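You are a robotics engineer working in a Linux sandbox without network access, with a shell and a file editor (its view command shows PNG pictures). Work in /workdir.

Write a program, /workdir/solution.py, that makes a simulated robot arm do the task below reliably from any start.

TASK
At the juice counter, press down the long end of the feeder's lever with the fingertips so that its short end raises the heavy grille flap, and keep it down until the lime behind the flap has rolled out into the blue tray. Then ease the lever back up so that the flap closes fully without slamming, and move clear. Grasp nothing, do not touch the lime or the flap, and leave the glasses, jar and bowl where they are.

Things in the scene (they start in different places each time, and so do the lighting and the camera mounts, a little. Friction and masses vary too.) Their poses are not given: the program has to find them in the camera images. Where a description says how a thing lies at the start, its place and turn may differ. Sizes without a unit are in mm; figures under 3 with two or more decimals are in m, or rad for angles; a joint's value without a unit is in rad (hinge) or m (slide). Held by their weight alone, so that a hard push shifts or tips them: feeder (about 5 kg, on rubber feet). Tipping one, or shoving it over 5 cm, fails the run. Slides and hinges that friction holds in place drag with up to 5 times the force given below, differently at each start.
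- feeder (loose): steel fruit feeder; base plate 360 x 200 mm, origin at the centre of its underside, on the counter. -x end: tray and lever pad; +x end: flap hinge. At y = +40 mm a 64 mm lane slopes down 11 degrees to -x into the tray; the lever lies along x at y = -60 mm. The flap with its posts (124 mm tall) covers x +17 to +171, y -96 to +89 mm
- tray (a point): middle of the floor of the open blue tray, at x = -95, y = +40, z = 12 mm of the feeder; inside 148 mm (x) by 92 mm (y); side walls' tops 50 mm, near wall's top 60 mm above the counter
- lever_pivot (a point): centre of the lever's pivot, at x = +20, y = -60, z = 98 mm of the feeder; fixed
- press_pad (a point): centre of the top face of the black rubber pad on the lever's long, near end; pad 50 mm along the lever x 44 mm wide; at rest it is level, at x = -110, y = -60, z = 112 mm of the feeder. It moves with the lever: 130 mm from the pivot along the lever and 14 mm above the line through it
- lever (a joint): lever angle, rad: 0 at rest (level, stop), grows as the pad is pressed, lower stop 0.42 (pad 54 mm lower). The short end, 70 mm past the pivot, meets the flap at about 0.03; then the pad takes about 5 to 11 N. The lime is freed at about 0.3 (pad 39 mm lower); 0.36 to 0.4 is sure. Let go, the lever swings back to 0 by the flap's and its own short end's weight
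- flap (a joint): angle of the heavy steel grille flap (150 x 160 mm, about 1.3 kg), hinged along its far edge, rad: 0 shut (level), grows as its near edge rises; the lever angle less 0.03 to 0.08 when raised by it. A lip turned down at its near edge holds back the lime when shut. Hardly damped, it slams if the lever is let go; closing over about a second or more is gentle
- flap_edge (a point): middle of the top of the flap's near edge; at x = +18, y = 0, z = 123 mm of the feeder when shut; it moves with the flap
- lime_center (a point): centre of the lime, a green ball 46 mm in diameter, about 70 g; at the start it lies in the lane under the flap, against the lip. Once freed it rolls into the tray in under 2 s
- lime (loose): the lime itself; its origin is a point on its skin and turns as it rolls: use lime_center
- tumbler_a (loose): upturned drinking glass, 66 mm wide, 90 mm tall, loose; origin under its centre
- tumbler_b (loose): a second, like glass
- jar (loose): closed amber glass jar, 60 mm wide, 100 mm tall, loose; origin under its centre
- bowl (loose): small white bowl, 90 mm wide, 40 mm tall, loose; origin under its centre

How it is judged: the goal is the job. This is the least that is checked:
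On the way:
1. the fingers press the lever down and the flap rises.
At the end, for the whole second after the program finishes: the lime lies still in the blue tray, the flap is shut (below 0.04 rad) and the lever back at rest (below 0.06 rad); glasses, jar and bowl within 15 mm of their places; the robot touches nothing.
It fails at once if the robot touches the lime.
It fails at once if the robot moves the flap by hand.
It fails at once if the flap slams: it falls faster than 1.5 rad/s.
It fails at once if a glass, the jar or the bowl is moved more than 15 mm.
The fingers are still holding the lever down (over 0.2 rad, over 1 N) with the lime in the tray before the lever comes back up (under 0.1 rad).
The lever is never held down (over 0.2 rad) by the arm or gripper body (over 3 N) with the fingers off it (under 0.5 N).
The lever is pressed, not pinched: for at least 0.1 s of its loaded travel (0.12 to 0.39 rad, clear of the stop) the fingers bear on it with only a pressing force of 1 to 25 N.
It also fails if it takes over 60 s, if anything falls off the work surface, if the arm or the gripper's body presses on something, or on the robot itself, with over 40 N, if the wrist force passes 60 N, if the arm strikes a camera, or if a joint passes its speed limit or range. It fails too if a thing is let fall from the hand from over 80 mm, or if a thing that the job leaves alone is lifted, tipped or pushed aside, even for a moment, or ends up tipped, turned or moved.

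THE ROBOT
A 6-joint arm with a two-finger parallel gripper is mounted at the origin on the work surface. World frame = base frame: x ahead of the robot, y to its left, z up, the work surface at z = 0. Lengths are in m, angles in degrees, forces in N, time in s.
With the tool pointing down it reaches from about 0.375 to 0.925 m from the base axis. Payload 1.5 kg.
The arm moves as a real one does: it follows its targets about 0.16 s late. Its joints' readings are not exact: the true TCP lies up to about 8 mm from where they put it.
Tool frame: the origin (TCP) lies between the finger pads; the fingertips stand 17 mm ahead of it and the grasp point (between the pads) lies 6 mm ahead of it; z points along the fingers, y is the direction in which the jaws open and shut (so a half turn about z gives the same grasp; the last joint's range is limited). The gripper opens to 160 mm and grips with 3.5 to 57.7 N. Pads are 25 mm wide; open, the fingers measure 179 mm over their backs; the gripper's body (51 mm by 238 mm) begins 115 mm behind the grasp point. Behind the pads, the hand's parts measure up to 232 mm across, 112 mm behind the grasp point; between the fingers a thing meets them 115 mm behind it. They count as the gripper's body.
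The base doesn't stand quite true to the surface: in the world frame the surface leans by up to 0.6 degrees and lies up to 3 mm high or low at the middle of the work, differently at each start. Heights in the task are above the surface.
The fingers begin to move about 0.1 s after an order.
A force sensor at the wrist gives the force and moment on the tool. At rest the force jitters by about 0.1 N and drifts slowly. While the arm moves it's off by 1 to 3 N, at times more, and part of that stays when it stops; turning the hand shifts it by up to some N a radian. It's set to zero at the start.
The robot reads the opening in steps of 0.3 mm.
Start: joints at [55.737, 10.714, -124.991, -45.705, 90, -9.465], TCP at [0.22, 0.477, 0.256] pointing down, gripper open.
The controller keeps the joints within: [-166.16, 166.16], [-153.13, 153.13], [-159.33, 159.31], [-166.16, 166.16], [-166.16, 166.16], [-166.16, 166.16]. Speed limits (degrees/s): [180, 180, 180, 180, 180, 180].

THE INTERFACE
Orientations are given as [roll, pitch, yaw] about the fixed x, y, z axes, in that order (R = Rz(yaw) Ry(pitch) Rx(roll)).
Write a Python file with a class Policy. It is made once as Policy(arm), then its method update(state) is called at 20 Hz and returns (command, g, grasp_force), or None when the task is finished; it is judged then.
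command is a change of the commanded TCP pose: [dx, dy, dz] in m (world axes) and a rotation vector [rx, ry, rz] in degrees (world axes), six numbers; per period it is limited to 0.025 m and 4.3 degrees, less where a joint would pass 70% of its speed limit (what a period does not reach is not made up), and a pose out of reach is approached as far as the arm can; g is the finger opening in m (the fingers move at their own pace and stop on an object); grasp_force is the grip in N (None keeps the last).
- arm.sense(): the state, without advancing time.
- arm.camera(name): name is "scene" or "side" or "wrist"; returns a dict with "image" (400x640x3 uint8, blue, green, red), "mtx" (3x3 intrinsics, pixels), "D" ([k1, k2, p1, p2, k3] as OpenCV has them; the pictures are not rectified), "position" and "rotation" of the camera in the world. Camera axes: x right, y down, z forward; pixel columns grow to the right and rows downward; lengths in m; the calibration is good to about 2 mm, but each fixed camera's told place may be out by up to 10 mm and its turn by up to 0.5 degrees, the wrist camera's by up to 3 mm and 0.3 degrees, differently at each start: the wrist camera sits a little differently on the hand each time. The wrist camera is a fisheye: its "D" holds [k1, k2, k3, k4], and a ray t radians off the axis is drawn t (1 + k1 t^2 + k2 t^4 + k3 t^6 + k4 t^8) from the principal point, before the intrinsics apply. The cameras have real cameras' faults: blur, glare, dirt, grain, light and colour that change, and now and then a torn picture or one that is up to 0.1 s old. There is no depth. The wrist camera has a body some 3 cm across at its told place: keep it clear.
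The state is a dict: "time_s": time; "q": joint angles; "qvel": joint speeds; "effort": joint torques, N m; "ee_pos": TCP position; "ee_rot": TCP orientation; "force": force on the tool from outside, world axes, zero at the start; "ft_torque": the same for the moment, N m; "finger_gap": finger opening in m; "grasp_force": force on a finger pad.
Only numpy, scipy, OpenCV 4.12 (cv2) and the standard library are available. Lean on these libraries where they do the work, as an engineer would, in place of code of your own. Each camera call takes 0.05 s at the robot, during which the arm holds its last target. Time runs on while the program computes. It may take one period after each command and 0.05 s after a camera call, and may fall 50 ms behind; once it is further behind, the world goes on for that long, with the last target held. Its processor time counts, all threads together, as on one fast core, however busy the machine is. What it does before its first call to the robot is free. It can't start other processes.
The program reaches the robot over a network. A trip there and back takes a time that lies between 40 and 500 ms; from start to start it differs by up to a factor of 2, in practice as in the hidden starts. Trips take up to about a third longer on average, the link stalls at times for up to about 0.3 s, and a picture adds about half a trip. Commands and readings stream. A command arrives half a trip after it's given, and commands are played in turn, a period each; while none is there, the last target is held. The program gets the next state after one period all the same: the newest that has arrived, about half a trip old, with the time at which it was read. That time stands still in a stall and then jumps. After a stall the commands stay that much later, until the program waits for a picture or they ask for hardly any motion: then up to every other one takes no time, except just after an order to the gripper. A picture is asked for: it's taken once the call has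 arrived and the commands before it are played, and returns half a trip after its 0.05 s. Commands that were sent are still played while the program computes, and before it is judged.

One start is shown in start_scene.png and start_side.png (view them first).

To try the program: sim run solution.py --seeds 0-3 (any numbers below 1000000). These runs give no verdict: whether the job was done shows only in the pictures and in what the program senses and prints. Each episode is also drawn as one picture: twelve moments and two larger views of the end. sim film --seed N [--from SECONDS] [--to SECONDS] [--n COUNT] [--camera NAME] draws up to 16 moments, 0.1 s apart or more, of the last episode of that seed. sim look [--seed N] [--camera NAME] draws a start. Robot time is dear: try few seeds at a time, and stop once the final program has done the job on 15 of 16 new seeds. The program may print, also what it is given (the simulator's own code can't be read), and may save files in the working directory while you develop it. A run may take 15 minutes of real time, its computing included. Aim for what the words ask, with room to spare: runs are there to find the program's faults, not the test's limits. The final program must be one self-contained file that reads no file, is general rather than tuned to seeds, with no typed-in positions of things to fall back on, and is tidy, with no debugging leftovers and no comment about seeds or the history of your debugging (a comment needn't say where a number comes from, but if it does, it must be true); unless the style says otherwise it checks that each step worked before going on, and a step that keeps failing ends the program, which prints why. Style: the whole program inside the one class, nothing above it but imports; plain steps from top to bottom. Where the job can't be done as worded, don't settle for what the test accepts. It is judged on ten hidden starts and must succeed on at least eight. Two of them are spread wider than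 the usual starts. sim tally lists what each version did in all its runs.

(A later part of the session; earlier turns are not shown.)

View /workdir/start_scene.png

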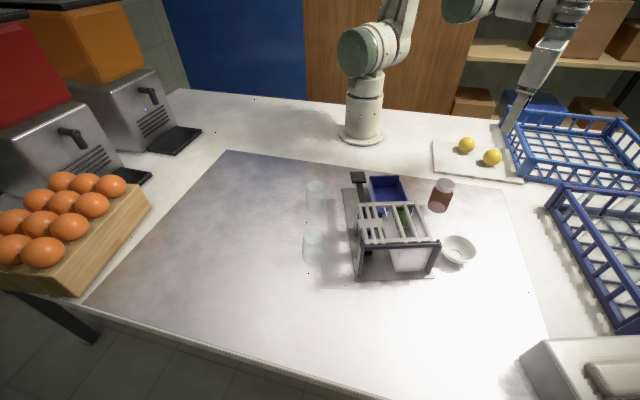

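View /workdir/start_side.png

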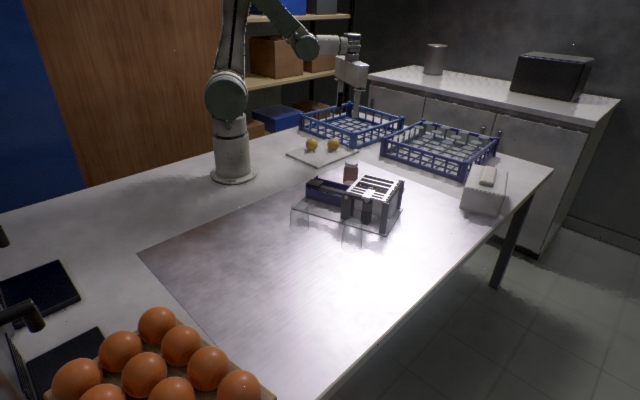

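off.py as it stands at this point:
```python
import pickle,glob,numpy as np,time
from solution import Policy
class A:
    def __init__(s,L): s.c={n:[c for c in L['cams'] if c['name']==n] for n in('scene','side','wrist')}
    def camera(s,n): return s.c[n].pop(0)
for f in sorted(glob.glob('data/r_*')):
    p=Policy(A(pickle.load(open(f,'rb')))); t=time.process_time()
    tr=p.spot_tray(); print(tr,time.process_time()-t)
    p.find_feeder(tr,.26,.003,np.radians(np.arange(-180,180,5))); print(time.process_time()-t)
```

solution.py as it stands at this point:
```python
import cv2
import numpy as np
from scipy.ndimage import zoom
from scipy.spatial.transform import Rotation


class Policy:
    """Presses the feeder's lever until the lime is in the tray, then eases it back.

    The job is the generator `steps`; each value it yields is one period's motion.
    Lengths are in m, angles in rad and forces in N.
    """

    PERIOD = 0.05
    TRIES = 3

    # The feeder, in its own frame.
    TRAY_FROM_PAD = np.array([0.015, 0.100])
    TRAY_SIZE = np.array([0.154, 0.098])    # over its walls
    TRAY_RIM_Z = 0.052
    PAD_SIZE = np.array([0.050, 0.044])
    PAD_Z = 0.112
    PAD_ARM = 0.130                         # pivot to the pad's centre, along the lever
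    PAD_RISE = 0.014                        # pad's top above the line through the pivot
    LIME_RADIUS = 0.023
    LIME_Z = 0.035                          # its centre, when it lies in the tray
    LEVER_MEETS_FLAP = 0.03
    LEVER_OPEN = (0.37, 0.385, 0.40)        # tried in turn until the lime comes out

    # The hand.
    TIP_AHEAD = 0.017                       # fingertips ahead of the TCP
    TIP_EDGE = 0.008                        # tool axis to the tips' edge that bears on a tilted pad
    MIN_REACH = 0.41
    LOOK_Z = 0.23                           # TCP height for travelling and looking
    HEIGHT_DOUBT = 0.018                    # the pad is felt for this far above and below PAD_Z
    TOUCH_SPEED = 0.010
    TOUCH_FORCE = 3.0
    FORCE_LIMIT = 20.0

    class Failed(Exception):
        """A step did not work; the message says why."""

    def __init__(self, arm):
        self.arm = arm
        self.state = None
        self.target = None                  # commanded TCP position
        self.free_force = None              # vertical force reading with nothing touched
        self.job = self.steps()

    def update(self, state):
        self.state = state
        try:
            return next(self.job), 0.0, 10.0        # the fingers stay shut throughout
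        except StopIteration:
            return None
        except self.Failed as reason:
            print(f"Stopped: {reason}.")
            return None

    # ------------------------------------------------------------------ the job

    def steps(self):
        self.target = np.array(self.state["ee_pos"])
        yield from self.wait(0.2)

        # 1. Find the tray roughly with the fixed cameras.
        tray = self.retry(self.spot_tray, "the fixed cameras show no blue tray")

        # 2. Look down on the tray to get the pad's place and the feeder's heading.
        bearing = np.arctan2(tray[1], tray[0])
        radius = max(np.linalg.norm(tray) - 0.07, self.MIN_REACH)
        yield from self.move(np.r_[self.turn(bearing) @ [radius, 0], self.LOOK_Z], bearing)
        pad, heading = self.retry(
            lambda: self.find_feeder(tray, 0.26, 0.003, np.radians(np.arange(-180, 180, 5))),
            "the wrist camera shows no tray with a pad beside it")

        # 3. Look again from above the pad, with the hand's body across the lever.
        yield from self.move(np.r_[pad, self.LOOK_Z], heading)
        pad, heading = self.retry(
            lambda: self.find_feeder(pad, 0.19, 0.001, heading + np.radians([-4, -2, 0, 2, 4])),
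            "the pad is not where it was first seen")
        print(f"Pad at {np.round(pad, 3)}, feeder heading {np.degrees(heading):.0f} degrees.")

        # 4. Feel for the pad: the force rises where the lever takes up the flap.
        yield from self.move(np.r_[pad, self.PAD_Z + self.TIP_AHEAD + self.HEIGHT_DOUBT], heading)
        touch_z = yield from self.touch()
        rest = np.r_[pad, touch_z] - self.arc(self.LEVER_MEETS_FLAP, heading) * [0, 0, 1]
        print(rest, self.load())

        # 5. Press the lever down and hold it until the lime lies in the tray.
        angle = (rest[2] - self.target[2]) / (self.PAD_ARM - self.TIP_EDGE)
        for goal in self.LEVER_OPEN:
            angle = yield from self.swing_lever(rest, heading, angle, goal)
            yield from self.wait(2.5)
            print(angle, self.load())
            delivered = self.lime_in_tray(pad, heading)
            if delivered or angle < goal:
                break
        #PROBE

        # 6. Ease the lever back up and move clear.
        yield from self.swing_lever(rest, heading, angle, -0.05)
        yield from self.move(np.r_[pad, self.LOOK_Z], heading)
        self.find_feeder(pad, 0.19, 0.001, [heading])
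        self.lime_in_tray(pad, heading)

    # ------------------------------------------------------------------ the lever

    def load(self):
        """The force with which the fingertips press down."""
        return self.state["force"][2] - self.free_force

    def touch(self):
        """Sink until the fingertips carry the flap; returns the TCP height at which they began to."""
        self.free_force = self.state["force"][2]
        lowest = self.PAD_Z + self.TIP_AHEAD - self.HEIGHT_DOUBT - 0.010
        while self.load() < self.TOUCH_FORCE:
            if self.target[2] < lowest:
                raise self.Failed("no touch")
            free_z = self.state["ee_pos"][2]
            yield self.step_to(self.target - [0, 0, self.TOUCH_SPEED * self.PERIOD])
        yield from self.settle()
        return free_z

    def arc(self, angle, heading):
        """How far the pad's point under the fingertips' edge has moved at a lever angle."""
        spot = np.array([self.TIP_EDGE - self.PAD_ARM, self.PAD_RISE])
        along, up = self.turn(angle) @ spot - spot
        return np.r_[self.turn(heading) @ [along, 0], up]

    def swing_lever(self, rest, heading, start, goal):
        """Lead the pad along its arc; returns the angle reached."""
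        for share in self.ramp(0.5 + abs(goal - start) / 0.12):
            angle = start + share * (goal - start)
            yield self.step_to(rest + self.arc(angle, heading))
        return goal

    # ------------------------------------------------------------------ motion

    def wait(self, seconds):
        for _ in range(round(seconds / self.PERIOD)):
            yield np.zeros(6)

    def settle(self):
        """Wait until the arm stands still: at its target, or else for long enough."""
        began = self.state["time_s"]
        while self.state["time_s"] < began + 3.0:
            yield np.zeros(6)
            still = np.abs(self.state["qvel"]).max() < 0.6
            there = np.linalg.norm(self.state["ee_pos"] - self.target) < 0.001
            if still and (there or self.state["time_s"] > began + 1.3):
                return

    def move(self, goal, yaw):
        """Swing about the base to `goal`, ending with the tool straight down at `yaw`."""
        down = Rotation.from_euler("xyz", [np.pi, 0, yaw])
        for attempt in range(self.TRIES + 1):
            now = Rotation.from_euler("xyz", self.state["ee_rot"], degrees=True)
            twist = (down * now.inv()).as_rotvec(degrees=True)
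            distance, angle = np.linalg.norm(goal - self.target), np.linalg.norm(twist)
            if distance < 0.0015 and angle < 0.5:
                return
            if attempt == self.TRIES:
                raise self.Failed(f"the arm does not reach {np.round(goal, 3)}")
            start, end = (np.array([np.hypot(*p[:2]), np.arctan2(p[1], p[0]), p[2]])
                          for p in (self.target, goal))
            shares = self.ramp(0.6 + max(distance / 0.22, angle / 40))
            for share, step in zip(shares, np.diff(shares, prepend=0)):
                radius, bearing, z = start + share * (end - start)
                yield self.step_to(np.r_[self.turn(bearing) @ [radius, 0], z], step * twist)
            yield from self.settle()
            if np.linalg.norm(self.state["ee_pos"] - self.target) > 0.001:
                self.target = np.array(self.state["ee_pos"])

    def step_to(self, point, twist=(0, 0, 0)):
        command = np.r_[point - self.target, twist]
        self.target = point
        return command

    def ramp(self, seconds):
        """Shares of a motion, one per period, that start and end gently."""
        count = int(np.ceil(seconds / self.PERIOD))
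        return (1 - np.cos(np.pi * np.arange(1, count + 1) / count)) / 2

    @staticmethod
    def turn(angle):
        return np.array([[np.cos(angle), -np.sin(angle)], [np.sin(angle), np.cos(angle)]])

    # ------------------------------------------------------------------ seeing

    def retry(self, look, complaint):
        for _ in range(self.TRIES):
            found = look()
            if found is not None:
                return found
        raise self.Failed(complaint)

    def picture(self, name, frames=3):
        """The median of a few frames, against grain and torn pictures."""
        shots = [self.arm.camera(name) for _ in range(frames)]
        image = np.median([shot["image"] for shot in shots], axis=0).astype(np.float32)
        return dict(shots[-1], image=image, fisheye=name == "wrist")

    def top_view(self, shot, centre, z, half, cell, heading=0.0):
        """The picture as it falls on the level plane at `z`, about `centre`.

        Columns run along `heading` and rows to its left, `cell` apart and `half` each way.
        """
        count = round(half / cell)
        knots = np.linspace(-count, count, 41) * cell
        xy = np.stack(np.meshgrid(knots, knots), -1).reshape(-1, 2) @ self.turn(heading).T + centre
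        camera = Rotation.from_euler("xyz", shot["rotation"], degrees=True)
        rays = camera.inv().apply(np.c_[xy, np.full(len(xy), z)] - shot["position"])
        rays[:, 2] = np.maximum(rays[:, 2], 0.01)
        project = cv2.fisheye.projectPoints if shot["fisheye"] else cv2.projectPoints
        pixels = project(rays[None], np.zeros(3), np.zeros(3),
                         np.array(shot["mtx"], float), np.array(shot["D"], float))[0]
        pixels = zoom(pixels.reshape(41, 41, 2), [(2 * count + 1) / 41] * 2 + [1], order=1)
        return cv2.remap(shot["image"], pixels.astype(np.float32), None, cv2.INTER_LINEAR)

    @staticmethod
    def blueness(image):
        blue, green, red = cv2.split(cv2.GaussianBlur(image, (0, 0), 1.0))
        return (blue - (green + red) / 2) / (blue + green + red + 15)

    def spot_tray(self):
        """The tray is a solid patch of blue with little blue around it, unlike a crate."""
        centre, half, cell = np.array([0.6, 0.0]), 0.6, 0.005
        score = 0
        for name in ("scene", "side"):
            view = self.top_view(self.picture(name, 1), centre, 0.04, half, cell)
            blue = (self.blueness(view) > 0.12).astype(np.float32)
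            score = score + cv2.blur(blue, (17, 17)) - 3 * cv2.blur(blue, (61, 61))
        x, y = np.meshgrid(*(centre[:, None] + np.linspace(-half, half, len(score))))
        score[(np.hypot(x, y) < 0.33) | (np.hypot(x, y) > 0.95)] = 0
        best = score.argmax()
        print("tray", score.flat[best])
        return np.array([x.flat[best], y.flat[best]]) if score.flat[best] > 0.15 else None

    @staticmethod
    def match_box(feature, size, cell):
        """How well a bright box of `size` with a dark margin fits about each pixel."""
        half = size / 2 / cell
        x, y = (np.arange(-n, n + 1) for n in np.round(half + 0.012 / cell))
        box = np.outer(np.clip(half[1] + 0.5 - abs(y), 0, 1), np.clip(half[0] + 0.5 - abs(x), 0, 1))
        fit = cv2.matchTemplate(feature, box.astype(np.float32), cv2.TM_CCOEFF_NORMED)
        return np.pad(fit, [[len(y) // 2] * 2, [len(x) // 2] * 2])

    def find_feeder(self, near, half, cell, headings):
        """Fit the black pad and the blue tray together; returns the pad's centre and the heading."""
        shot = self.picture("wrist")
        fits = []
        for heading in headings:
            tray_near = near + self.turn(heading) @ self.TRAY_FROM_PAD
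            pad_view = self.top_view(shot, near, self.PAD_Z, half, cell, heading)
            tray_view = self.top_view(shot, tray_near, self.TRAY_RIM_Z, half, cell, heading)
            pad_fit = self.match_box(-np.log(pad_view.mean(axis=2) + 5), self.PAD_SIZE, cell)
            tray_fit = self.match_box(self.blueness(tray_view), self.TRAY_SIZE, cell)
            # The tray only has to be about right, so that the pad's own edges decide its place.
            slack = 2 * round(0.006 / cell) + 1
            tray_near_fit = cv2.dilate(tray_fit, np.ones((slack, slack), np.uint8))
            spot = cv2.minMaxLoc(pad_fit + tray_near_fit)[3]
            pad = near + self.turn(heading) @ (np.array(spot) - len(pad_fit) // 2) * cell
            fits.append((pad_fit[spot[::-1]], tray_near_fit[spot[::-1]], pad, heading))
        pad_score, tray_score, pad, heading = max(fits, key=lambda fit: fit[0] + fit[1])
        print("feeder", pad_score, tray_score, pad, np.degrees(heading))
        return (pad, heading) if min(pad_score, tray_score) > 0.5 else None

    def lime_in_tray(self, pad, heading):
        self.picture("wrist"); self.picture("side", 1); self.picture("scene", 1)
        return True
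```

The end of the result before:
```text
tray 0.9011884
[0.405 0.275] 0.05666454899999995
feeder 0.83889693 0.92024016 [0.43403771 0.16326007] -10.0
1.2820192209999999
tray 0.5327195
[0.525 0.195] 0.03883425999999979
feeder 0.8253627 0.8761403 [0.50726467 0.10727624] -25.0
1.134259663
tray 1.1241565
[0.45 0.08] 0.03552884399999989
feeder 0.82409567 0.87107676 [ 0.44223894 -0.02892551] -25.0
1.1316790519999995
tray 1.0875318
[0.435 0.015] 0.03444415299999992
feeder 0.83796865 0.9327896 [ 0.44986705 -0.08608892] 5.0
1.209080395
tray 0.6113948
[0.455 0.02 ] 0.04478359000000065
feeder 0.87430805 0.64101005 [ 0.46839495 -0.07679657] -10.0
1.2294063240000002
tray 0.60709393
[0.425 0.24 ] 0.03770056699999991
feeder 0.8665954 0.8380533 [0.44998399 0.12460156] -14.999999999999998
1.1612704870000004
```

```bash
cd /workdir; mkdir -p old; mv data/r_* old/; python3 - <<'E'
s=open('solution.py').read()
s=s.replace("        #PROBE\n","""        f0=self.load()
        while self.load()<f0+5 and angle<0.47:
            angle+=0.0007
            yield self.step_to(rest+self.arc(angle,heading))
        print('stop at',(self.state['ee_pos'][2]-rest[2]), [round(self.arc(a,0)[2],4) for a in (.37,.42)])
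""")
open('dev.py','w').write(s+open('devtail.py').read())
E
sim run dev.py --seeds 4-6
```

```text
seed 4: ran (33.27 s, 1.01 s of it while the program computed)
  peaks (forces smoothed over 0.04 s; joint_speed as a share of its limit): {'wrist_N': 18.7, 'joint_speed': 0.18}
  printed:
    tray 0.5327195
    feeder 0.8151519 0.87455136 [0.50726467 0.10727624] -25.0
    feeder 0.656445 0.73087585 [0.50910568 0.10649478] -23.0
    Pad at [0.509 0.106], feeder heading -23 degrees.
    [0.50910568 0.10649478 0.13593095] 10.100381362647566
    0.37 7.3010736721227
    stop at -0.049716271272747345 [np.float64(-0.0451), np.float64(-0.051)]
    feeder 0.6316519 0.42697743 [0.50910568 0.10649478] -23.0
    data/r_1799215059478.pkl
seed 5: ran (31.38 s, 0.87 s of it while the program computed)
  peaks (forces smoothed over 0.04 s; joint_speed as a share of its limit): {'wrist_N': 18.59, 'joint_speed': 0.18}
  printed:
    tray 0.90175927
    feeder 0.88749236 0.9033844 [0.43403771 0.16326007] -10.0
    feeder 0.687801 0.86122966 [0.43753448 0.16047213] -12.0
    Pad at [0.438 0.16 ], feeder heading -12 degrees.
    [0.43753448 0.16047213 0.13412246] 10.912027271977143
    0.37 7.891683085044714
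    stop at -0.04977398218385727 [np.float64(-0.0451), np.float64(-0.051)]
    feeder 0.62295926 0.5383795 [0.43928286 0.15907816] -12.0
    data/r_1799215057886.pkl
seed 6: ran (32.94 s, 0.88 s of it while the program computed)
  peaks (forces smoothed over 0.04 s; joint_speed as a share of its limit): {'wrist_N': 21.44, 'joint_speed': 0.2}
  printed:
    tray 0.60689306
    feeder 0.87062865 0.6584073 [ 0.46879177 -0.07499931] -5.0
    feeder 0.6862635 0.5333482 [ 0.46668481 -0.07574812] -7.0
    Pad at [ 0.467 -0.076], feeder heading -7 degrees.
    [ 0.46668481 -0.07574812  0.13561247] 10.469617582141064
    0.37 7.300701691868652
    stop at -0.051514511907272964 [np.float64(-0.0451), np.float64(-0.051)]
    feeder 0.7027349 0.33078077 [ 0.46680668 -0.07475557] -7.0
    data/r_1799215063381.pkl
seed 4 drawn, picture: /workdir/pics/film_10_4.png
seed 5 drawn, picture: /workdir/pics/film_10_5.png
seed 6 drawn, picture: /workdir/pics/film_10_6.png
3 run
```

```bash
cd /workdir; cat > v2.py <<'E'
import pickle,glob,numpy as np,cv2
from solution import Policy
p=Policy(None); rows=[]
P={'1799215059478':([.5091,.1065],-23),'1799215057886':([.4375,.1605],-12),'1799215063381':([.4667,-.0757],-7)}
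pl=np.full((900,1400,3),255,np.uint8)
for k,(n,(pad,h)) in enumerate(P.items()):
    L=pickle.load(open(f'data/r_{n}.pkl','rb')); w=[c for c in L['cams'] if c['name']=='wrist']
    r=[]
    for i,z in ((3,.112),(6,.035),(9,.112)):
        s=dict(w[i],image=np.median([c['image'] for c in w[i:i+3]],0).astype(np.float32),fisheye=True)
        v=p.top_view(s,np.array(pad)+p.turn(np.radians(h))@[.05,.04],z,.22,.001,np.radians(h)); v=np.clip(v*100/np.median(v),0,255).astype(np.uint8)
        if z>.1: cv2.rectangle(v,(170-25,180-22),(170+25,180+22),(0,0,255))
        r.append(v)
    rows.append(np.hstack(r))
    S=[s for s in L['st'] if s['ee_pos'][2]<.15]
    for ax,col in ((2,(0,0,255)),(0,(0,160,0)),(1,(255,0,0))):
        cv2.polylines(pl,[np.array([((.15-s['ee_pos'][2])*20000,k*300+250-10*s['force'][ax]) for s in S],np.int32)],False,col)
    for F in (0,10): cv2.line(pl,(0,k*300+250-10*F),(1400,k*300+250-10*F),(180,180,180))
    if k==0:
        np.set_printoptions(precision=4,suppress=True,linewidth=200)
        for s in S[15:75]: print(round(s['time_s'],2),s['ee_pos'],s['force'].round(1),s['ft_torque'].round(2))
for x in range(0,1400,200): cv2.line(pl,(x,0),(x,900),(200,200,200))
cv2.imwrite('m.png',np.vstack(rows)); cv2.imwrite('m2.png',pl)
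E
python3 v2.py
```

View /workdir/m.png

View /workdir/m2.png

View /workdir/pics/film_10_4.png

```text
11.95 [0.5092 0.1064 0.1449] [ 0.7  4.8 -0.1] [ 0.12 -0.   -0.06]
11.99 [0.5091 0.1064 0.1445] [ 0.9  4.8 -0.2] [ 0.11  0.   -0.06]
12.05 [0.5091 0.1064 0.1439] [ 0.8  4.7 -0.2] [ 0.12 -0.01 -0.05]
12.1 [0.5091 0.1064 0.1433] [ 0.8  4.7 -0.3] [ 0.12 -0.   -0.05]
12.15 [0.5091 0.1064 0.1428] [ 0.8  4.8 -0.3] [ 0.12 -0.   -0.05]
12.2 [0.5091 0.1064 0.1423] [ 0.9  5.  -0.3] [ 0.12 -0.01 -0.06]
12.25 [0.5091 0.1064 0.1418] [ 1.   5.2 -0.5] [ 0.11 -0.   -0.06]
12.3 [0.5091 0.1064 0.1413] [ 0.7  4.8 -0.4] [ 0.12 -0.01 -0.05]
12.35 [0.5091 0.1064 0.1408] [ 1.   4.9 -0. ] [ 0.12 -0.01 -0.06]
12.39 [0.5091 0.1064 0.1404] [ 0.8  4.9 -0. ] [ 0.12  0.   -0.07]
12.45 [0.5092 0.1064 0.1399] [ 0.8  4.9 -0.3] [ 0.11 -0.   -0.06]
12.5 [0.5092 0.1064 0.1394] [ 0.7  4.8 -0.2] [ 0.12 -0.   -0.06]
12.54 [0.5092 0.1064 0.1389] [ 0.9  4.7 -0.3] [ 0.13  0.   -0.07]
12.59 [0.5092 0.1064 0.1384] [ 0.8  5.1 -0.2] [ 0.11 -0.   -0.06]
12.65 [0.5092 0.1064 0.1379] [ 1.   5.1 -0.1] [ 0.11  0.01 -0.06]
12.69 [0.5092 0.1064 0.1374] [ 0.9  5.  -0.1] [ 0.11 -0.01 -0.06]
12.74 [0.5092 0.1064 0.1369] [ 0.6  4.9 -0.2] [ 0.11  0.   -0.06]
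12.79 [0.5092 0.1064 0.1364] [ 0.9  4.8 -0. ] [ 0.1   0.01 -0.05]
12.85 [0.5092 0.1064 0.1359] [ 0.7  4.8 -0.1] [ 0.11 -0.   -0.05]
12.89 [0.5092 0.1064 0.1355] [-0.6  4.9  1.7] [ 0.09  0.34 -0.07]
12.95 [0.5091 0.1064 0.1349] [-0.8  4.8  1.8] [ 0.1   0.35 -0.06]
13.0 [0.5091 0.1064 0.1344] [-0.7  4.9  2. ] [ 0.14  0.39 -0.07]
13.04 [0.509  0.1065 0.134 ] [-0.9  4.9  1.9] [ 0.13  0.41 -0.05]
13.1 [0.509  0.1065 0.1333] [-1.1  5.1  1.8] [ 0.17  0.42 -0.07]
13.14 [0.509  0.1065 0.1329] [-1.1  5.2  1.9] [ 0.15  0.46 -0.07]
13.2 [0.5089 0.1065 0.1323] [-1.5  5.3  2.6] [ 0.17  0.57 -0.08]
13.24 [0.509  0.1065 0.132 ] [-4.1  5.2  6.2] [ 0.13  1.16 -0.08]
13.3 [0.509  0.1066 0.1317] [-7.   5.1 10.7] [ 0.08  1.88 -0.09]
13.35 [0.509  0.1066 0.1313] [-7.1  5.1 10.3] [ 0.1   1.86 -0.09]
13.4 [0.5089 0.1066 0.1308] [-6.8  5.1 10. ] [ 0.12  1.83 -0.09]
13.44 [0.5089 0.1066 0.1304] [-6.8  5.2 10.2] [ 0.13  1.87 -0.08]
13.5 [0.5089 0.1066 0.1298] [-6.7  5.2  9.6] [ 0.14  1.81 -0.07]
13.55 [0.5088 0.1066 0.1295] [-6.6  5.1  9.6] [ 0.14  1.76 -0.09]
13.6 [0.5088 0.1066 0.1293] [-6.8  5.2  9.9] [ 0.14  1.83 -0.09]
13.65 [0.5088 0.1066 0.1292] [-6.8  5.2  9.8] [ 0.14  1.84 -0.09]
13.7 [0.5088 0.1066 0.1292] [-6.9  5.3  9.8] [ 0.14  1.86 -0.08]
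13.75 [0.5088 0.1066 0.1292] [-6.8  5.1  9.8] [ 0.14  1.85 -0.08]
13.8 [0.5088 0.1066 0.1292] [-6.8  5.2  9.8] [ 0.14  1.85 -0.09]
13.85 [0.5088 0.1066 0.1292] [-6.5  5.2  9.4] [ 0.15  1.77 -0.09]
13.9 [0.5088 0.1066 0.1293] [-5.6  5.3  8.7] [ 0.17  1.55 -0.07]
13.95 [0.5088 0.1066 0.1293] [-5.2  5.3  8.3] [ 0.16  1.42 -0.07]
13.99 [0.5088 0.1066 0.1293] [-5.2  5.4  8.5] [ 0.17  1.47 -0.08]
14.05 [0.5088 0.1066 0.1292] [-6.   5.2  9.7] [ 0.15  1.65 -0.07]
14.1 [0.5088 0.1066 0.1291] [-6.1  5.3  9.9] [ 0.16  1.68 -0.09]
14.15 [0.5088 0.1066 0.1289] [-6.   5.3  9.9] [ 0.16  1.67 -0.08]
14.2 [0.5088 0.1066 0.1287] [-6.2  5.1  9.9] [ 0.17  1.68 -0.08]
14.25 [0.5088 0.1066 0.1284] [-6.   5.3  9.7] [ 0.18  1.67 -0.08]
14.3 [0.5087 0.1066 0.128 ] [-6.2  5.3  9.6] [ 0.17  1.67 -0.08]
14.34 [0.5087 0.1066 0.1277] [-6.3  5.2  9.7] [ 0.17  1.68 -0.06]
14.4 [0.5087 0.1066 0.1271] [-6.   5.2  9.7] [ 0.17  1.66 -0.09]
14.44 [0.5087 0.1066 0.1267] [-6.   5.2  9.9] [ 0.18  1.67 -0.09]
14.5 [0.5087 0.1067 0.1261] [-6.2  5.3 10. ] [ 0.19  1.67 -0.09]
14.55 [0.5086 0.1067 0.1256] [-6.1  5.5  9.8] [ 0.2   1.67 -0.09]
14.6 [0.5086 0.1067 0.125 ] [-6.2  5.2  9.8] [ 0.2   1.68 -0.08]
14.65 [0.5086 0.1067 0.1243] [-6.1  5.5  9.8] [ 0.2   1.66 -0.09]
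14.7 [0.5086 0.1067 0.1236] [-6.3  5.4  9.5] [ 0.2   1.67 -0.08]
14.75 [0.5086 0.1067 0.1229] [-6.1  5.3  9.5] [ 0.2   1.67 -0.09]
14.8 [0.5086 0.1067 0.1222] [-6.1  5.1  9.7] [ 0.21  1.68 -0.08]
14.84 [0.5086 0.1067 0.1215] [-6.   5.4  9.6] [ 0.21  1.65 -0.09]
14.9 [0.5086 0.1067 0.1206] [-6.   5.4  9.2] [ 0.2   1.66 -0.09]
```

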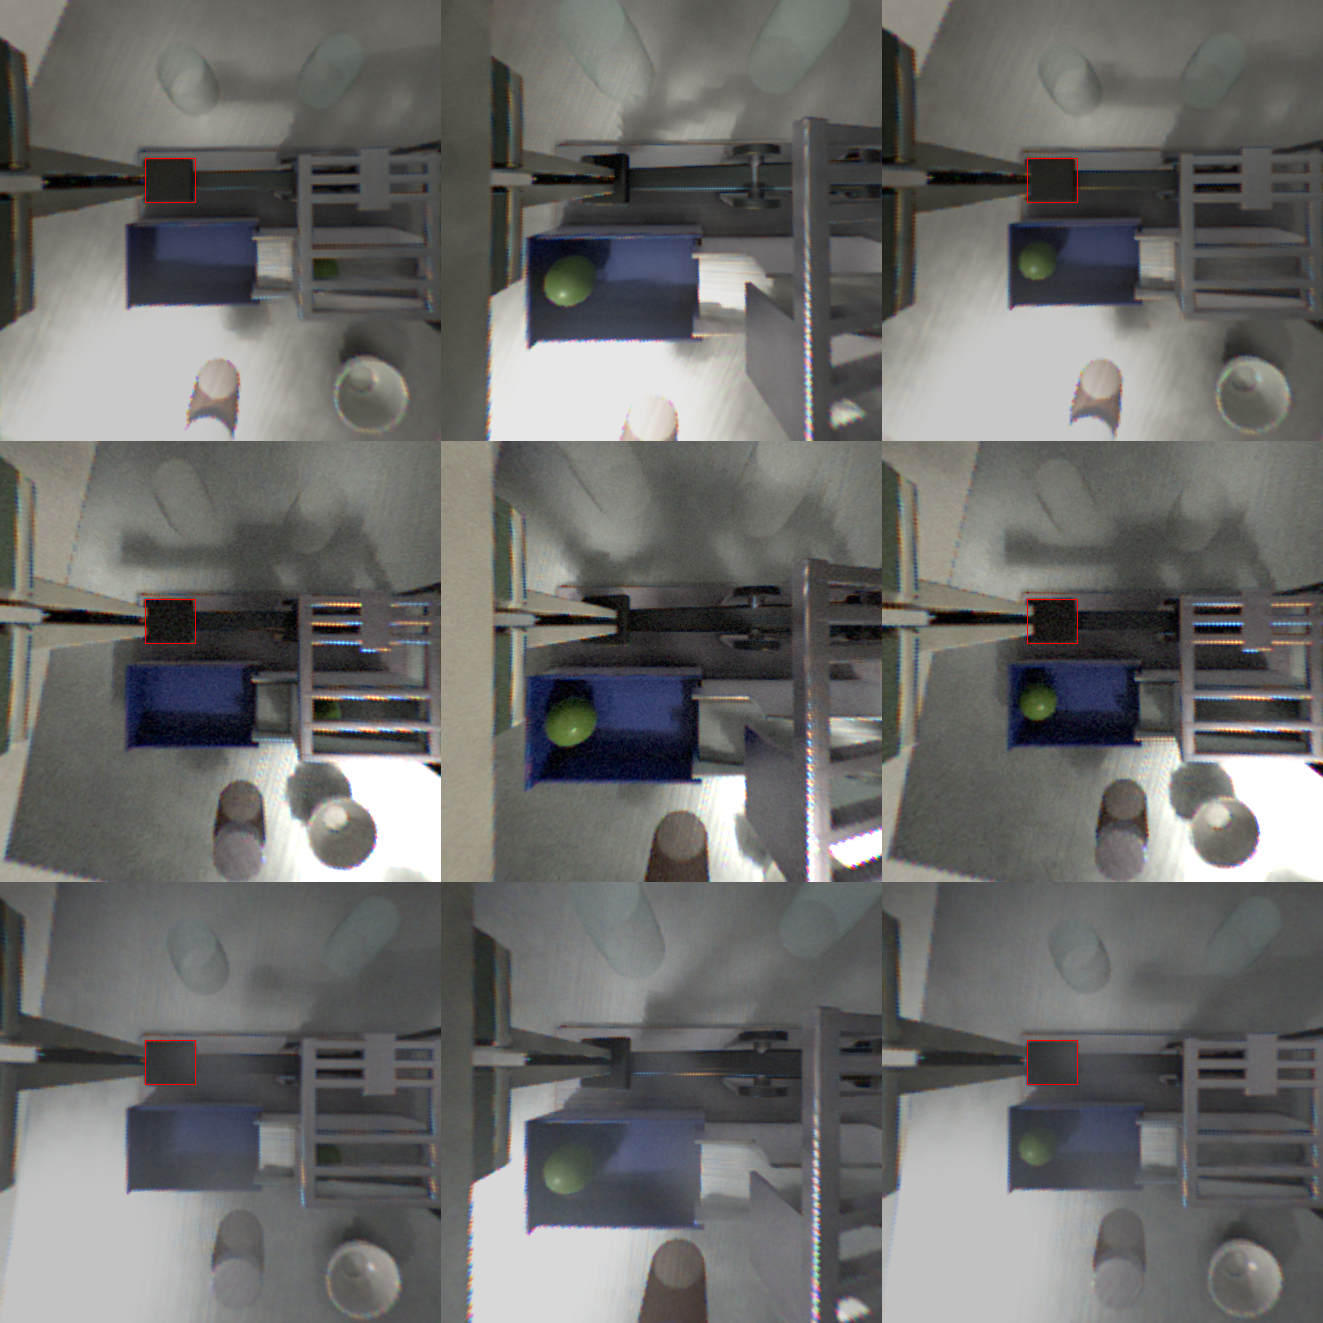

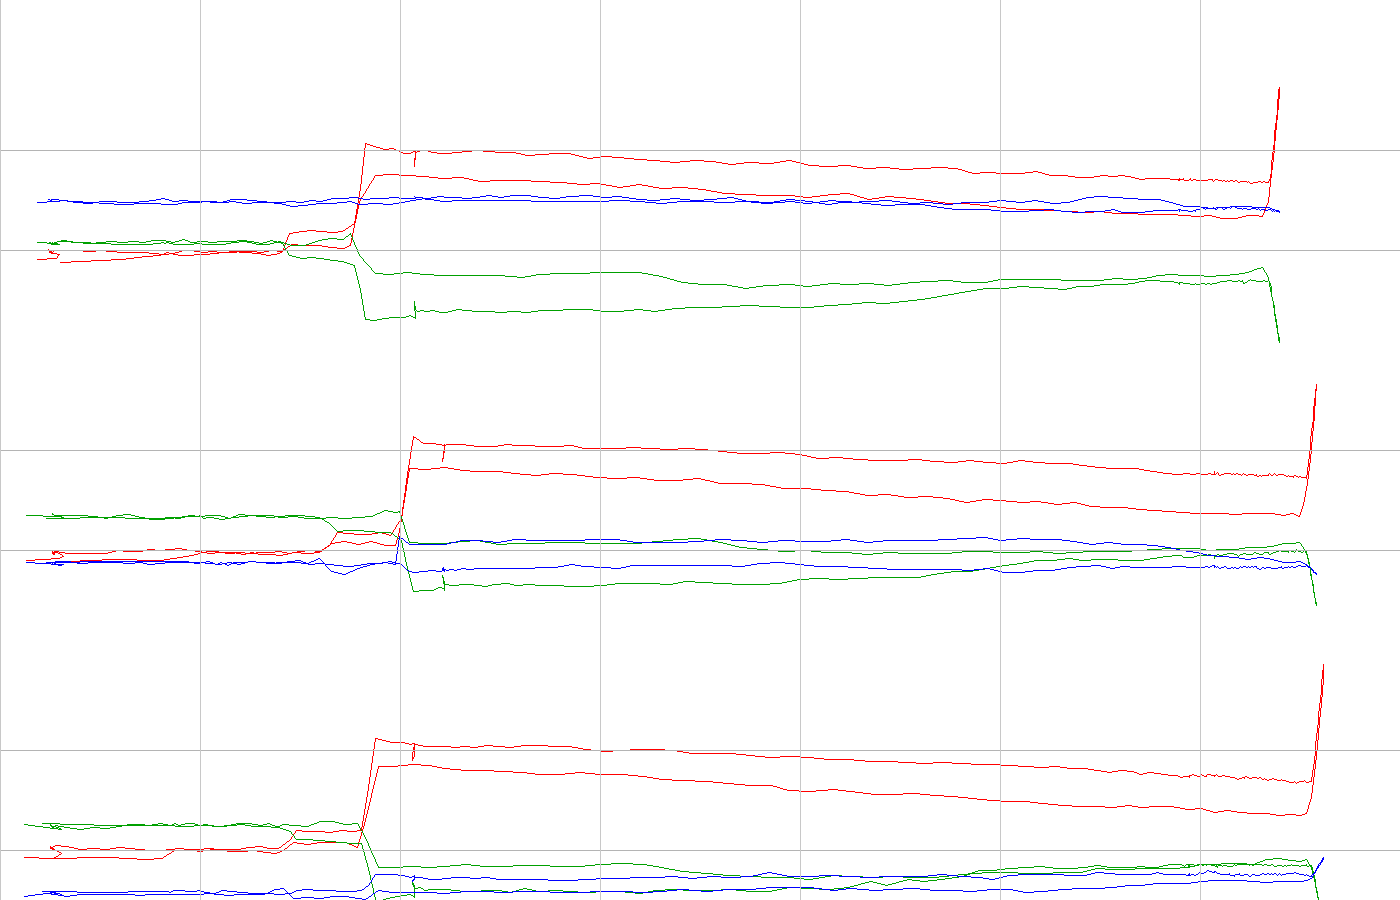

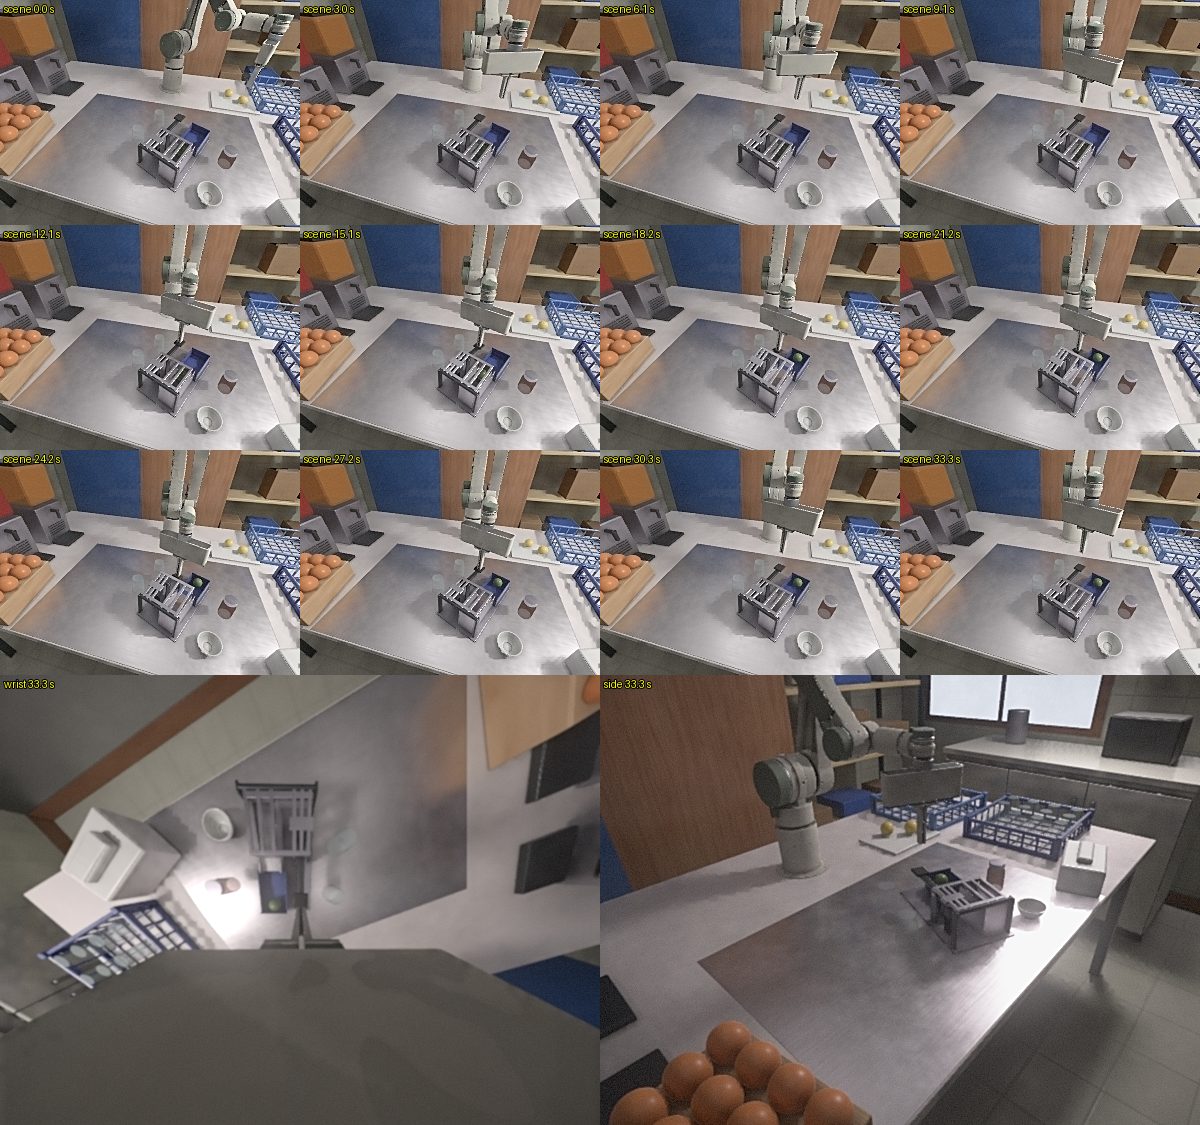

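```bash
cd /workdir; cat > solution.py <<'E'
import cv2
import numpy as np
from scipy.ndimage import zoom
from scipy.spatial.transform import Rotation


class Policy:
    """Presses the feeder's lever until the lime is in the tray, then eases it back.

    The job is the generator `steps`; each value it yields is one period's motion.
    Lengths are in m, angles in rad and forces in N, unless marked otherwise.
    """

    PERIOD = 0.05
    TRIES = 3

    # The feeder, in its own frame.
    TRAY_FROM_PAD = np.array([0.015, 0.100])
    TRAY_SIZE = np.array([0.154, 0.098])    # over its walls
    TRAY_RIM_Z = 0.052
    PAD_SIZE = np.array([0.050, 0.044])
    PAD_Z = 0.112
    PAD_ARM = 0.130                         # pivot to the pad's centre, along the lever
    PAD_RISE = 0.014                        # pad's top above the line through the pivot
    LIME_WIDTH = 0.046
    LIME_Z = 0.035                          # its centre, when it lies in the tray

    # Lever angles, and rates in rad/s.
    MEETS_FLAP = 0.03
    NEARLY_SHUT = 0.055
    NEARLY_OPEN = 0.33
    OPEN = (0.37, 0.385, 0.395)             # tried in turn until the lime comes out
    SWING_RATE = 0.12
    CREEP_RATE = 0.02

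    # The hand.
    TIP_AHEAD = 0.017                       # fingertips ahead of the TCP
    TIP_EDGE = 0.0125                       # tool axis to the tips' edge that bears on a tilted pad
    CAMERA_AHEAD = 0.08                     # tool axis to the wrist camera
    CAMERA_ABOVE = 0.18                     # TCP to the wrist camera
    REACH = (0.39, 0.92)
    LOOK_Z = 0.23                           # TCP height for travelling and looking
    STAND_BACK = 0.025                      # keeps the fingers from hiding the pad
    HEIGHT_DOUBT = 0.018                    # how far the pad may seem above or below PAD_Z
    TOUCH_SPEED = 0.008
    TOUCH_FORCE = 3.0
    EXTRA_FORCE = 5.0                       # this much over the flap's load means an obstacle

    class Failed(Exception):
        """A step did not work; the message says why."""

    def __init__(self, arm):
        self.arm = arm
        self.state = None
        self.target = None                  # commanded TCP position
        self.pad = None                     # centre of the pad at rest, x and y
        self.heading = None                 # direction of the feeder's x axis
        self.free_force = None              # vertical force reading with nothing touched
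        self.flap_load = None               # force it takes to start raising the flap
        self.lever_arm = None               # pivot to the fingertips' bearing edge
        self.rest_z = None                  # TCP height with the fingertips on the level pad
        self.angle = None                   # commanded lever angle
        self.job = self.steps()

    def update(self, state):
        self.state = state
        try:
            return next(self.job), 0.0, 10.0        # the fingers stay shut throughout
        except StopIteration:
            return None
        except self.Failed as reason:
            print(f"Stopped: {reason}.")
            return None

    # ------------------------------------------------------------------ the job

    def steps(self):
        self.target = np.array(self.state["ee_pos"])
        yield from self.wait(0.2)

        # 1. Find the tray roughly with the fixed cameras.
        for _ in range(self.TRIES):
            tray = self.spot_tray()
            if tray is not None:
                break
        else:
            raise self.Failed("the fixed cameras show no blue tray")

        # 2. Look down on the tray to get the pad's place and the feeder's heading.
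        bearing = np.arctan2(tray[1], tray[0])
        self.pad, self.heading = yield from self.look(
            tray, self.CAMERA_AHEAD, bearing,
            lambda: self.find_feeder(tray, 0.27, 0.003, np.radians(np.arange(-180, 180, 5))),
            "the wrist camera shows no tray with a pad beside it")

        for _ in range(self.TRIES):
            # 3. Look again from above the pad, with the hand's body across the lever.
            headings = self.heading + np.radians(np.arange(-6, 7, 2))
            self.pad, self.heading = yield from self.look(
                self.pad, self.STAND_BACK, self.heading,
                lambda: self.find_feeder(self.pad, 0.12, 0.001, headings),
                "the pad is not where it was first seen")

            # 4. Set the fingertips on the pad and take up the flap's weight.
            if (yield from self.touch_pad()):
                break
            yield from self.move(np.r_[self.pad, self.LOOK_Z], self.heading)
        else:
            raise self.Failed("the fingertips do not meet the lever")
        print(f"Pad at {np.round(self.pad, 3)}, heading {np.degrees(self.heading):.0f} degrees; "
              f"the flap takes {self.flap_load:.1f} N.")

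        # 5. Press the lever down, creeping near its stop, and hold it until the lime is in the tray.
        for goal in self.OPEN:
            if self.angle < self.NEARLY_OPEN:
                yield from self.swing_lever(self.NEARLY_OPEN, self.SWING_RATE)
            if self.angle >= self.NEARLY_OPEN:
                yield from self.swing_lever(goal, self.CREEP_RATE)
            yield from self.wait(2.0)
            delivered = self.find_lime() is not None
            print(f"Lever at {self.angle:.3f} rad with {self.load():.1f} N; lime in the tray: {delivered}.")
            if delivered:
                break

        # 6. Ease the lever up. The flap has followed if its weight is still felt when nearly shut.
        for _ in range(self.TRIES):
            yield from self.swing_lever(self.NEARLY_SHUT, self.SWING_RATE)
            yield from self.settle()
            flap_followed = self.load() > 0.4 * self.flap_load
            if flap_followed:
                break
        yield from self.swing_lever(-0.03, self.SWING_RATE)

        # 7. Move clear and check the outcome.
        yield from self.move(np.r_[self.pad, self.LOOK_Z], self.heading)
        if not flap_followed:
            raise self.Failed("the flap did not come down with the lever")
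        if not delivered:
            raise self.Failed("the lime was not seen in the tray while the lever was down")
        yield from self.look(self.pad, self.STAND_BACK, self.heading, self.find_still_lime,
                             "the lime does not lie still in the tray")
        print("Done: the lime lies in the tray, the flap is shut and the hand is clear.")

    # ------------------------------------------------------------------ the lever

    def load(self):
        """The force with which the fingertips press down."""
        return self.state["force"][2] - self.free_force

    def touch_pad(self):
        """Sink until the fingertips carry the flap and fix the lever's arc; False if they never do."""
        expected_z = self.PAD_Z + self.TIP_AHEAD
        yield from self.move(np.r_[self.pad, expected_z + self.HEIGHT_DOUBT], self.heading)
        yield from self.wait(0.2)
        self.free_force = self.state["force"][2]

        # The first force may be the bare lever's, so go on through its free play.
        free_play = self.MEETS_FLAP * self.PAD_ARM
        lowest = expected_z - self.HEIGHT_DOUBT - 2 * free_play
        trace = []
        while self.target[2] > lowest:
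            trace.append((self.state["ee_pos"][2], self.load()))
            if self.load() > self.TOUCH_FORCE:
                lowest = max(lowest, self.state["ee_pos"][2] - 1.5 * free_play)
            if self.load() > 6 * self.TOUCH_FORCE:
                return False
            yield self.step_to(self.target - [0, 0, self.TOUCH_SPEED * self.PERIOD])
        for _ in self.settle():
            trace.append((self.state["ee_pos"][2], self.load()))
            yield np.zeros(6)
        heights, loads = np.array(trace).T
        self.flap_load = np.median(loads[-5:])
        if self.flap_load < self.TOUCH_FORCE:
            return False

        # The lever met the flap where the force last rose through most of that load.
        last_light = np.flatnonzero(loads < 0.6 * self.flap_load)[-1]
        meet_z = heights[last_light:last_light + 2].mean()
        self.rest_z = meet_z + self.MEETS_FLAP * (self.PAD_ARM - self.TIP_EDGE)

        # A pad that is higher than assumed is also nearer to the camera than it looked.
        slant = (self.CAMERA_AHEAD - self.STAND_BACK) / (self.LOOK_Z + self.CAMERA_ABOVE - self.PAD_Z)
        self.lever_arm = self.PAD_ARM - self.TIP_EDGE + slant * (self.rest_z - expected_z)
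        self.angle = (self.rest_z - self.target[2]) / self.lever_arm
        return True

    def tcp_at(self, angle):
        """The TCP position that keeps the fingertips on their spot of the pad at a lever angle."""
        spot = np.array([-self.lever_arm, self.PAD_RISE])
        along, up = self.turn(angle) @ spot - spot
        return np.r_[self.pad + self.turn(self.heading) @ [along, 0], self.rest_z + up]

    def swing_lever(self, goal, rate):
        """Lead the pad along its arc to `goal`; on the way down, back off from any obstacle."""
        start = self.angle
        for share in self.ramp(0.3 + abs(goal - start) / rate):
            if goal > start and self.load() > self.flap_load + self.EXTRA_FORCE:
                felt_at = (self.rest_z - self.state["ee_pos"][2]) / self.lever_arm
                yield from self.swing_lever(min(felt_at, self.angle) - 0.015, self.SWING_RATE)
                return
            self.angle = goal - (1 - share) * (goal - start)
            yield self.step_to(self.tcp_at(self.angle))

    # ------------------------------------------------------------------ motion

    def wait(self, seconds):
        for _ in range(round(seconds / self.PERIOD)):
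            yield np.zeros(6)

    def settle(self):
        """Wait until the arm stands still: at its target, or else for long enough."""
        began = self.state["time_s"]
        while self.state["time_s"] < began + 3.0:
            yield np.zeros(6)
            still = np.abs(self.state["qvel"]).max() < 0.6          # degrees/s
            there = np.linalg.norm(self.state["ee_pos"] - self.target) < 0.001
            if still and (there or self.state["time_s"] > began + 1.3):
                return

    def move(self, goal, yaw):
        """Swing about the base to `goal`, ending with the tool straight down at `yaw`."""
        down = Rotation.from_euler("xyz", [np.pi, 0, yaw])
        for attempt in range(self.TRIES + 1):
            now = Rotation.from_euler("xyz", self.state["ee_rot"], degrees=True)
            twist = (down * now.inv()).as_rotvec(degrees=True)
            distance, degrees = np.linalg.norm(goal - self.target), np.linalg.norm(twist)
            if distance < 0.0015 and degrees < 0.5:
                return
            if attempt == self.TRIES:
                raise self.Failed(f"the arm does not reach {np.round(goal, 3)}")
            start, end = (np.array([np.hypot(*p[:2]), np.arctan2(p[1], p[0]), p[2]])
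                          for p in (self.target, goal))
            shares = self.ramp(0.6 + max(distance / 0.22, degrees / 40))
            for share, step in zip(shares, np.diff(shares, prepend=0)):
                radius, bearing, z = start + share * (end - start)
                yield self.step_to(np.r_[self.turn(bearing) @ [radius, 0], z], step * twist)
            yield from self.settle()
            if np.linalg.norm(self.state["ee_pos"] - self.target) > 0.001:
                self.target = np.array(self.state["ee_pos"])

    def step_to(self, point, twist=(0, 0, 0)):
        command = np.r_[point - self.target, twist]
        self.target = point
        return command

    def ramp(self, seconds):
        """Shares of a motion, one per period, that start and end gently."""
        count = int(np.ceil(seconds / self.PERIOD))
        return (1 - np.cos(np.pi * np.arange(1, count + 1) / count)) / 2

    @staticmethod
    def turn(angle):
        return np.array([[np.cos(angle), -np.sin(angle)], [np.sin(angle), np.cos(angle)]])

    # ------------------------------------------------------------------ seeing

    def look(self, point, back, yaw, find, complaint):
        """Run `find` from `back` short of `point`; step aside if glare or dirt defeats it."""
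        for aside in (0.0, 0.05, -0.05):
            place = point + self.turn(yaw) @ [-back, aside]
            radius = np.linalg.norm(place)
            yield from self.move(np.r_[place * np.clip(radius, *self.REACH) / radius, self.LOOK_Z], yaw)
            found = find()
            if found is not None:
                return found
        raise self.Failed(complaint)

    def picture(self, name):
        """The median of three frames, against grain and torn pictures."""
        shots = [self.arm.camera(name) for _ in range(3)]
        image = np.median([shot["image"] for shot in shots], axis=0).astype(np.float32)
        return dict(shots[-1], image=image, fisheye=name == "wrist")

    def top_view(self, shot, centre, z, half, cell, heading=0.0):
        """The picture as it falls on the level plane at `z`, about `centre`.

        Columns run along `heading` and rows to its left, `cell` apart and `half` each way.
        """
        count, knots = round(half / cell), 41
        offsets = np.linspace(-count, count, knots) * cell
        xy = np.stack(np.meshgrid(offsets, offsets), -1).reshape(-1, 2) @ self.turn(heading).T + centre
        camera = Rotation.from_euler("xyz", shot["rotation"], degrees=True)
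        rays = camera.inv().apply(np.c_[xy, np.full(len(xy), z)] - shot["position"])
        rays[:, 2] = np.maximum(rays[:, 2], 0.01)
        project = cv2.fisheye.projectPoints if shot["fisheye"] else cv2.projectPoints
        pixels = project(rays[None], np.zeros(3), np.zeros(3),
                         np.array(shot["mtx"], float), np.array(shot["D"], float))[0]
        scale = (2 * count + 1) / knots
        pixels = zoom(pixels.reshape(knots, knots, 2), (scale, scale, 1), order=1, mode="nearest")
        return cv2.remap(shot["image"], pixels.astype(np.float32), None, cv2.INTER_LINEAR)

    @staticmethod
    def tint(view, colour):
        """How far "blue" or "green" exceeds the other two colours, whatever the brightness."""
        view = cv2.GaussianBlur(view, (0, 0), 1.0)
        total = view.sum(axis=2)
        return (3 * view[..., ("blue", "green").index(colour)] - total) / (2 * total + 30)

    @staticmethod
    def match_box(feature, size, cell):
        """How well a high box of `size` with a low margin fits `feature` about each pixel."""
        half = size / 2 / cell
        x, y = (np.arange(-n, n + 1) for n in np.round(half + 0.012 / cell))
        box = np.outer(np.clip(half[1] + 0.5 - abs(y), 0, 1), np.clip(half[0] + 0.5 - abs(x), 0, 1))
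        fit = cv2.matchTemplate(feature, box.astype(np.float32), cv2.TM_CCOEFF_NORMED)
        return np.pad(fit, [[len(y) // 2] * 2, [len(x) // 2] * 2])

    def spot_tray(self):
        """Search the counter ahead for a solid patch of blue with little blue around it."""
        centre, half, cell = np.array([np.mean(self.REACH), 0.0]), 0.6, 0.005
        score = 0
        for name in ("scene", "side"):
            view = self.top_view(self.picture(name), centre, 0.8 * self.TRAY_RIM_Z, half, cell)
            blue = (self.tint(view, "blue") > 0.10).astype(np.float32)
            score = score + np.maximum(cv2.blur(blue, (17, 17)) - 3 * cv2.blur(blue, (61, 61)), 0)
        x, y = np.meshgrid(*(centre[:, None] + np.linspace(-half, half, len(score))))
        score[(np.hypot(x, y) < self.REACH[0] - 0.1) | (np.hypot(x, y) > self.REACH[1])] = 0
        best = score.argmax()
        return np.array([x.flat[best], y.flat[best]]) if score.flat[best] > 0.15 else None

    def find_feeder(self, near, half, cell, headings):
        """Fit the black pad and the blue tray together; returns the pad's centre and the heading."""
        shot = self.picture("wrist")
        slack = np.ones((2 * round(0.006 / cell) + 1,) * 2, np.uint8)
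        fits = []
        for heading in headings:
            tray_near = near + self.turn(heading) @ self.TRAY_FROM_PAD
            pad_view = self.top_view(shot, near, self.PAD_Z, half, cell, heading)
            tray_view = self.top_view(shot, tray_near, self.TRAY_RIM_Z, half, cell, heading)
            pad_fit = self.match_box(-np.log(pad_view.mean(axis=2) + 5), self.PAD_SIZE, cell)
            blue = self.tint(tray_view, "blue")
            blue = np.tanh((blue - np.median(blue)) / 0.08)         # hazy blue counts nearly in full
            # The tray has some slack, so that the pad's own edges decide its place.
            tray_fit = cv2.dilate(self.match_box(blue, self.TRAY_SIZE, cell), slack)
            column, row = cv2.minMaxLoc(pad_fit + tray_fit)[3]
            pad = near + self.turn(heading) @ (np.array([column, row]) - len(pad_fit) // 2) * cell
            fits.append((pad_fit[row, column], tray_fit[row, column], pad, heading))
        pad_score, tray_score, pad, heading = max(fits, key=lambda fit: fit[0] + fit[1])
        return (pad, heading) if pad_score > 0.55 and tray_score > 0.45 else None

    def find_lime(self):
        """The lime's place in the tray, from the tray's middle; None if it is not there."""
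        half, cell = 0.12, 0.002
        tray = self.pad + self.turn(self.heading) @ self.TRAY_FROM_PAD
        view = self.top_view(self.picture("wrist"), tray, self.LIME_Z, half, cell, self.heading)
        green = self.tint(view, "green")
        green = cv2.blur(green, (round(0.6 * self.LIME_WIDTH / cell),) * 2) - np.median(green)
        xy = np.stack(np.meshgrid(*[np.linspace(-half, half, len(green))] * 2), -1)
        inside = (np.abs(xy) < (self.TRAY_SIZE - self.LIME_WIDTH) / 2 + 0.005).all(axis=2)
        _, best, _, (column, row) = cv2.minMaxLoc(green, inside.astype(np.uint8))
        return xy[row, column] if best > 0.025 else None

    def find_still_lime(self):
        """The lime's place in the tray, if two pictures in turn agree on it."""
        first, second = self.find_lime(), self.find_lime()
        if first is None or second is None or np.linalg.norm(second - first) > 0.005:
            return None
        return second
E
cat > mkdev.py <<'E'
s=open('solution.py').read()
def rep(a,b):
    global s
    assert a in s,a
    s=s.replace(a,b)
rep("        best = score.argmax()\n","        best = score.argmax()\n        print('  tray %.2f other %.2f'%(score.flat[best],score[np.hypot(x-x.flat[best],y-y.flat[best])>.15].max()))\n")
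rep("        return (pad, heading) if pad_score","        print('  feeder %.2f %.2f'%(pad_score,tray_score),pad.round(4),round(np.degrees(heading)),'rival',max([round(float(f[0]+f[1]),2) for f in fits if np.cos(f[3]-heading)<.8],default=0))\n        return (pad, heading) if pad_score")
rep("        return xy[row, column] if","        print('  lime %.3f'%best,xy[row,column].round(3))\n        return xy[row, column] if")
rep("            if flap_followed:\n","            print('  nearly shut load %.1f rest_z %.4f arm %.4f'%(self.load(),self.rest_z,self.lever_arm))\n            if flap_followed:\n")
open('dbg.py','w').write(s)
open('dev.py','w').write(s+open('devtail.py').read())
E
python3 mkdev.py; cat > off.py <<'E'
import pickle,glob,numpy as np,time
from dbg import Policy
class A:
    def __init__(s,L): s.c={n:[c for c in L['cams'] if c['name']==n] for n in('scene','side','wrist')}; s.i=0; s.k=0
    def camera(s,n):
        if n!='wrist': return s.c[n][0]
        s.k+=1; return s.c[n][s.i+s.k%3]
for f in sorted(glob.glob('old/r_*'))+sorted(glob.glob('data/r_*')):
    a=A(pickle.load(open(f,'rb'))); p=Policy(a); print(f)
    tr=p.spot_tray()
    p.pad,p.heading=p.find_feeder(tr,.27,.003,np.radians(np.arange(-180,180,5))); p.find_lime()
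    if len(a.c['wrist'])>3:
        a.i=3; p.pad,p.heading=p.find_feeder(p.pad,.12,.001,p.heading+np.radians(np.arange(-6,7,2)));p.find_lime()
        for a.i in (6,9,12): p.find_lime()
E
python3 off.py
```

```text
old/r_1799214756504.pkl
  tray 0.89 other 0.84
  feeder 0.84 0.88 [0.437  0.1627] -10 rival 1.35
  lime -0.057 [-0.014  0.03 ]
old/r_1799214758609.pkl
  tray 0.50 other 0.27
  feeder 0.83 0.90 [0.5073 0.1073] -25 rival 1.21
  lime -0.037 [-0.05  0.03]
old/r_1799214759473.pkl
  tray 1.09 other 0.63
  feeder 0.81 0.91 [ 0.442  -0.0281] -25 rival 1.16
  lime -0.022 [-0.058  0.03 ]
old/r_1799214759661.pkl
  tray 1.02 other 0.05
  feeder 0.84 0.91 [ 0.4516 -0.0834] 5 rival 1.32
  lime -0.057 [0.054 0.016]
old/r_1799214783586.pkl
  tray 0.59 other 0.04
  feeder 0.87 0.76 [ 0.4688 -0.075 ] -5 rival 1.28
  lime -0.003 [-0.058  0.008]
old/r_1799214785576.pkl
  tray 0.60 other 0.14
  feeder 0.86 0.86 [0.4486 0.1262] -15 rival 1.05
  lime -0.020 [-0.058  0.03 ]
data/r_1799215057886.pkl
  tray 0.89 other 0.77
  feeder 0.89 0.85 [0.434  0.1633] -10 rival 1.32
  lime -0.039 [0.058 0.026]
  feeder 0.68 0.88 [0.4366 0.1607] -12 rival 0
  lime -0.057 [0.038 0.024]
  lime 0.145 [-0.05  -0.006]
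  lime 0.139 [-0.056  0.002]
  lime 0.137 [-0.05  0.  ]
data/r_1799215059478.pkl
  tray 0.51 other 0.27
  feeder 0.81 0.90 [0.5073 0.1073] -25 rival 1.23
  lime -0.032 [-0.052  0.03 ]
  feeder 0.66 0.82 [0.5091 0.1065] -23 rival 0
  lime -0.011 [-0.056  0.03 ]
  lime 0.106 [-0.058 -0.002]
  lime 0.098 [-0.058  0.004]
  lime 0.099 [-0.058  0.004]
data/r_1799215063381.pkl
  tray 0.59 other 0.02
  feeder 0.87 0.75 [ 0.4688 -0.075 ] -5 rival 1.28
  lime -0.003 [-0.052  0.03 ]
  feeder 0.69 0.59 [ 0.4668 -0.0748] -7 rival 0
  lime -0.002 [-0.05  0.03]
  lime 0.058 [-0.058  0.014]
  lime 0.059 [-0.058  0.01 ]
  lime 0.059 [-0.058  0.01 ]
```

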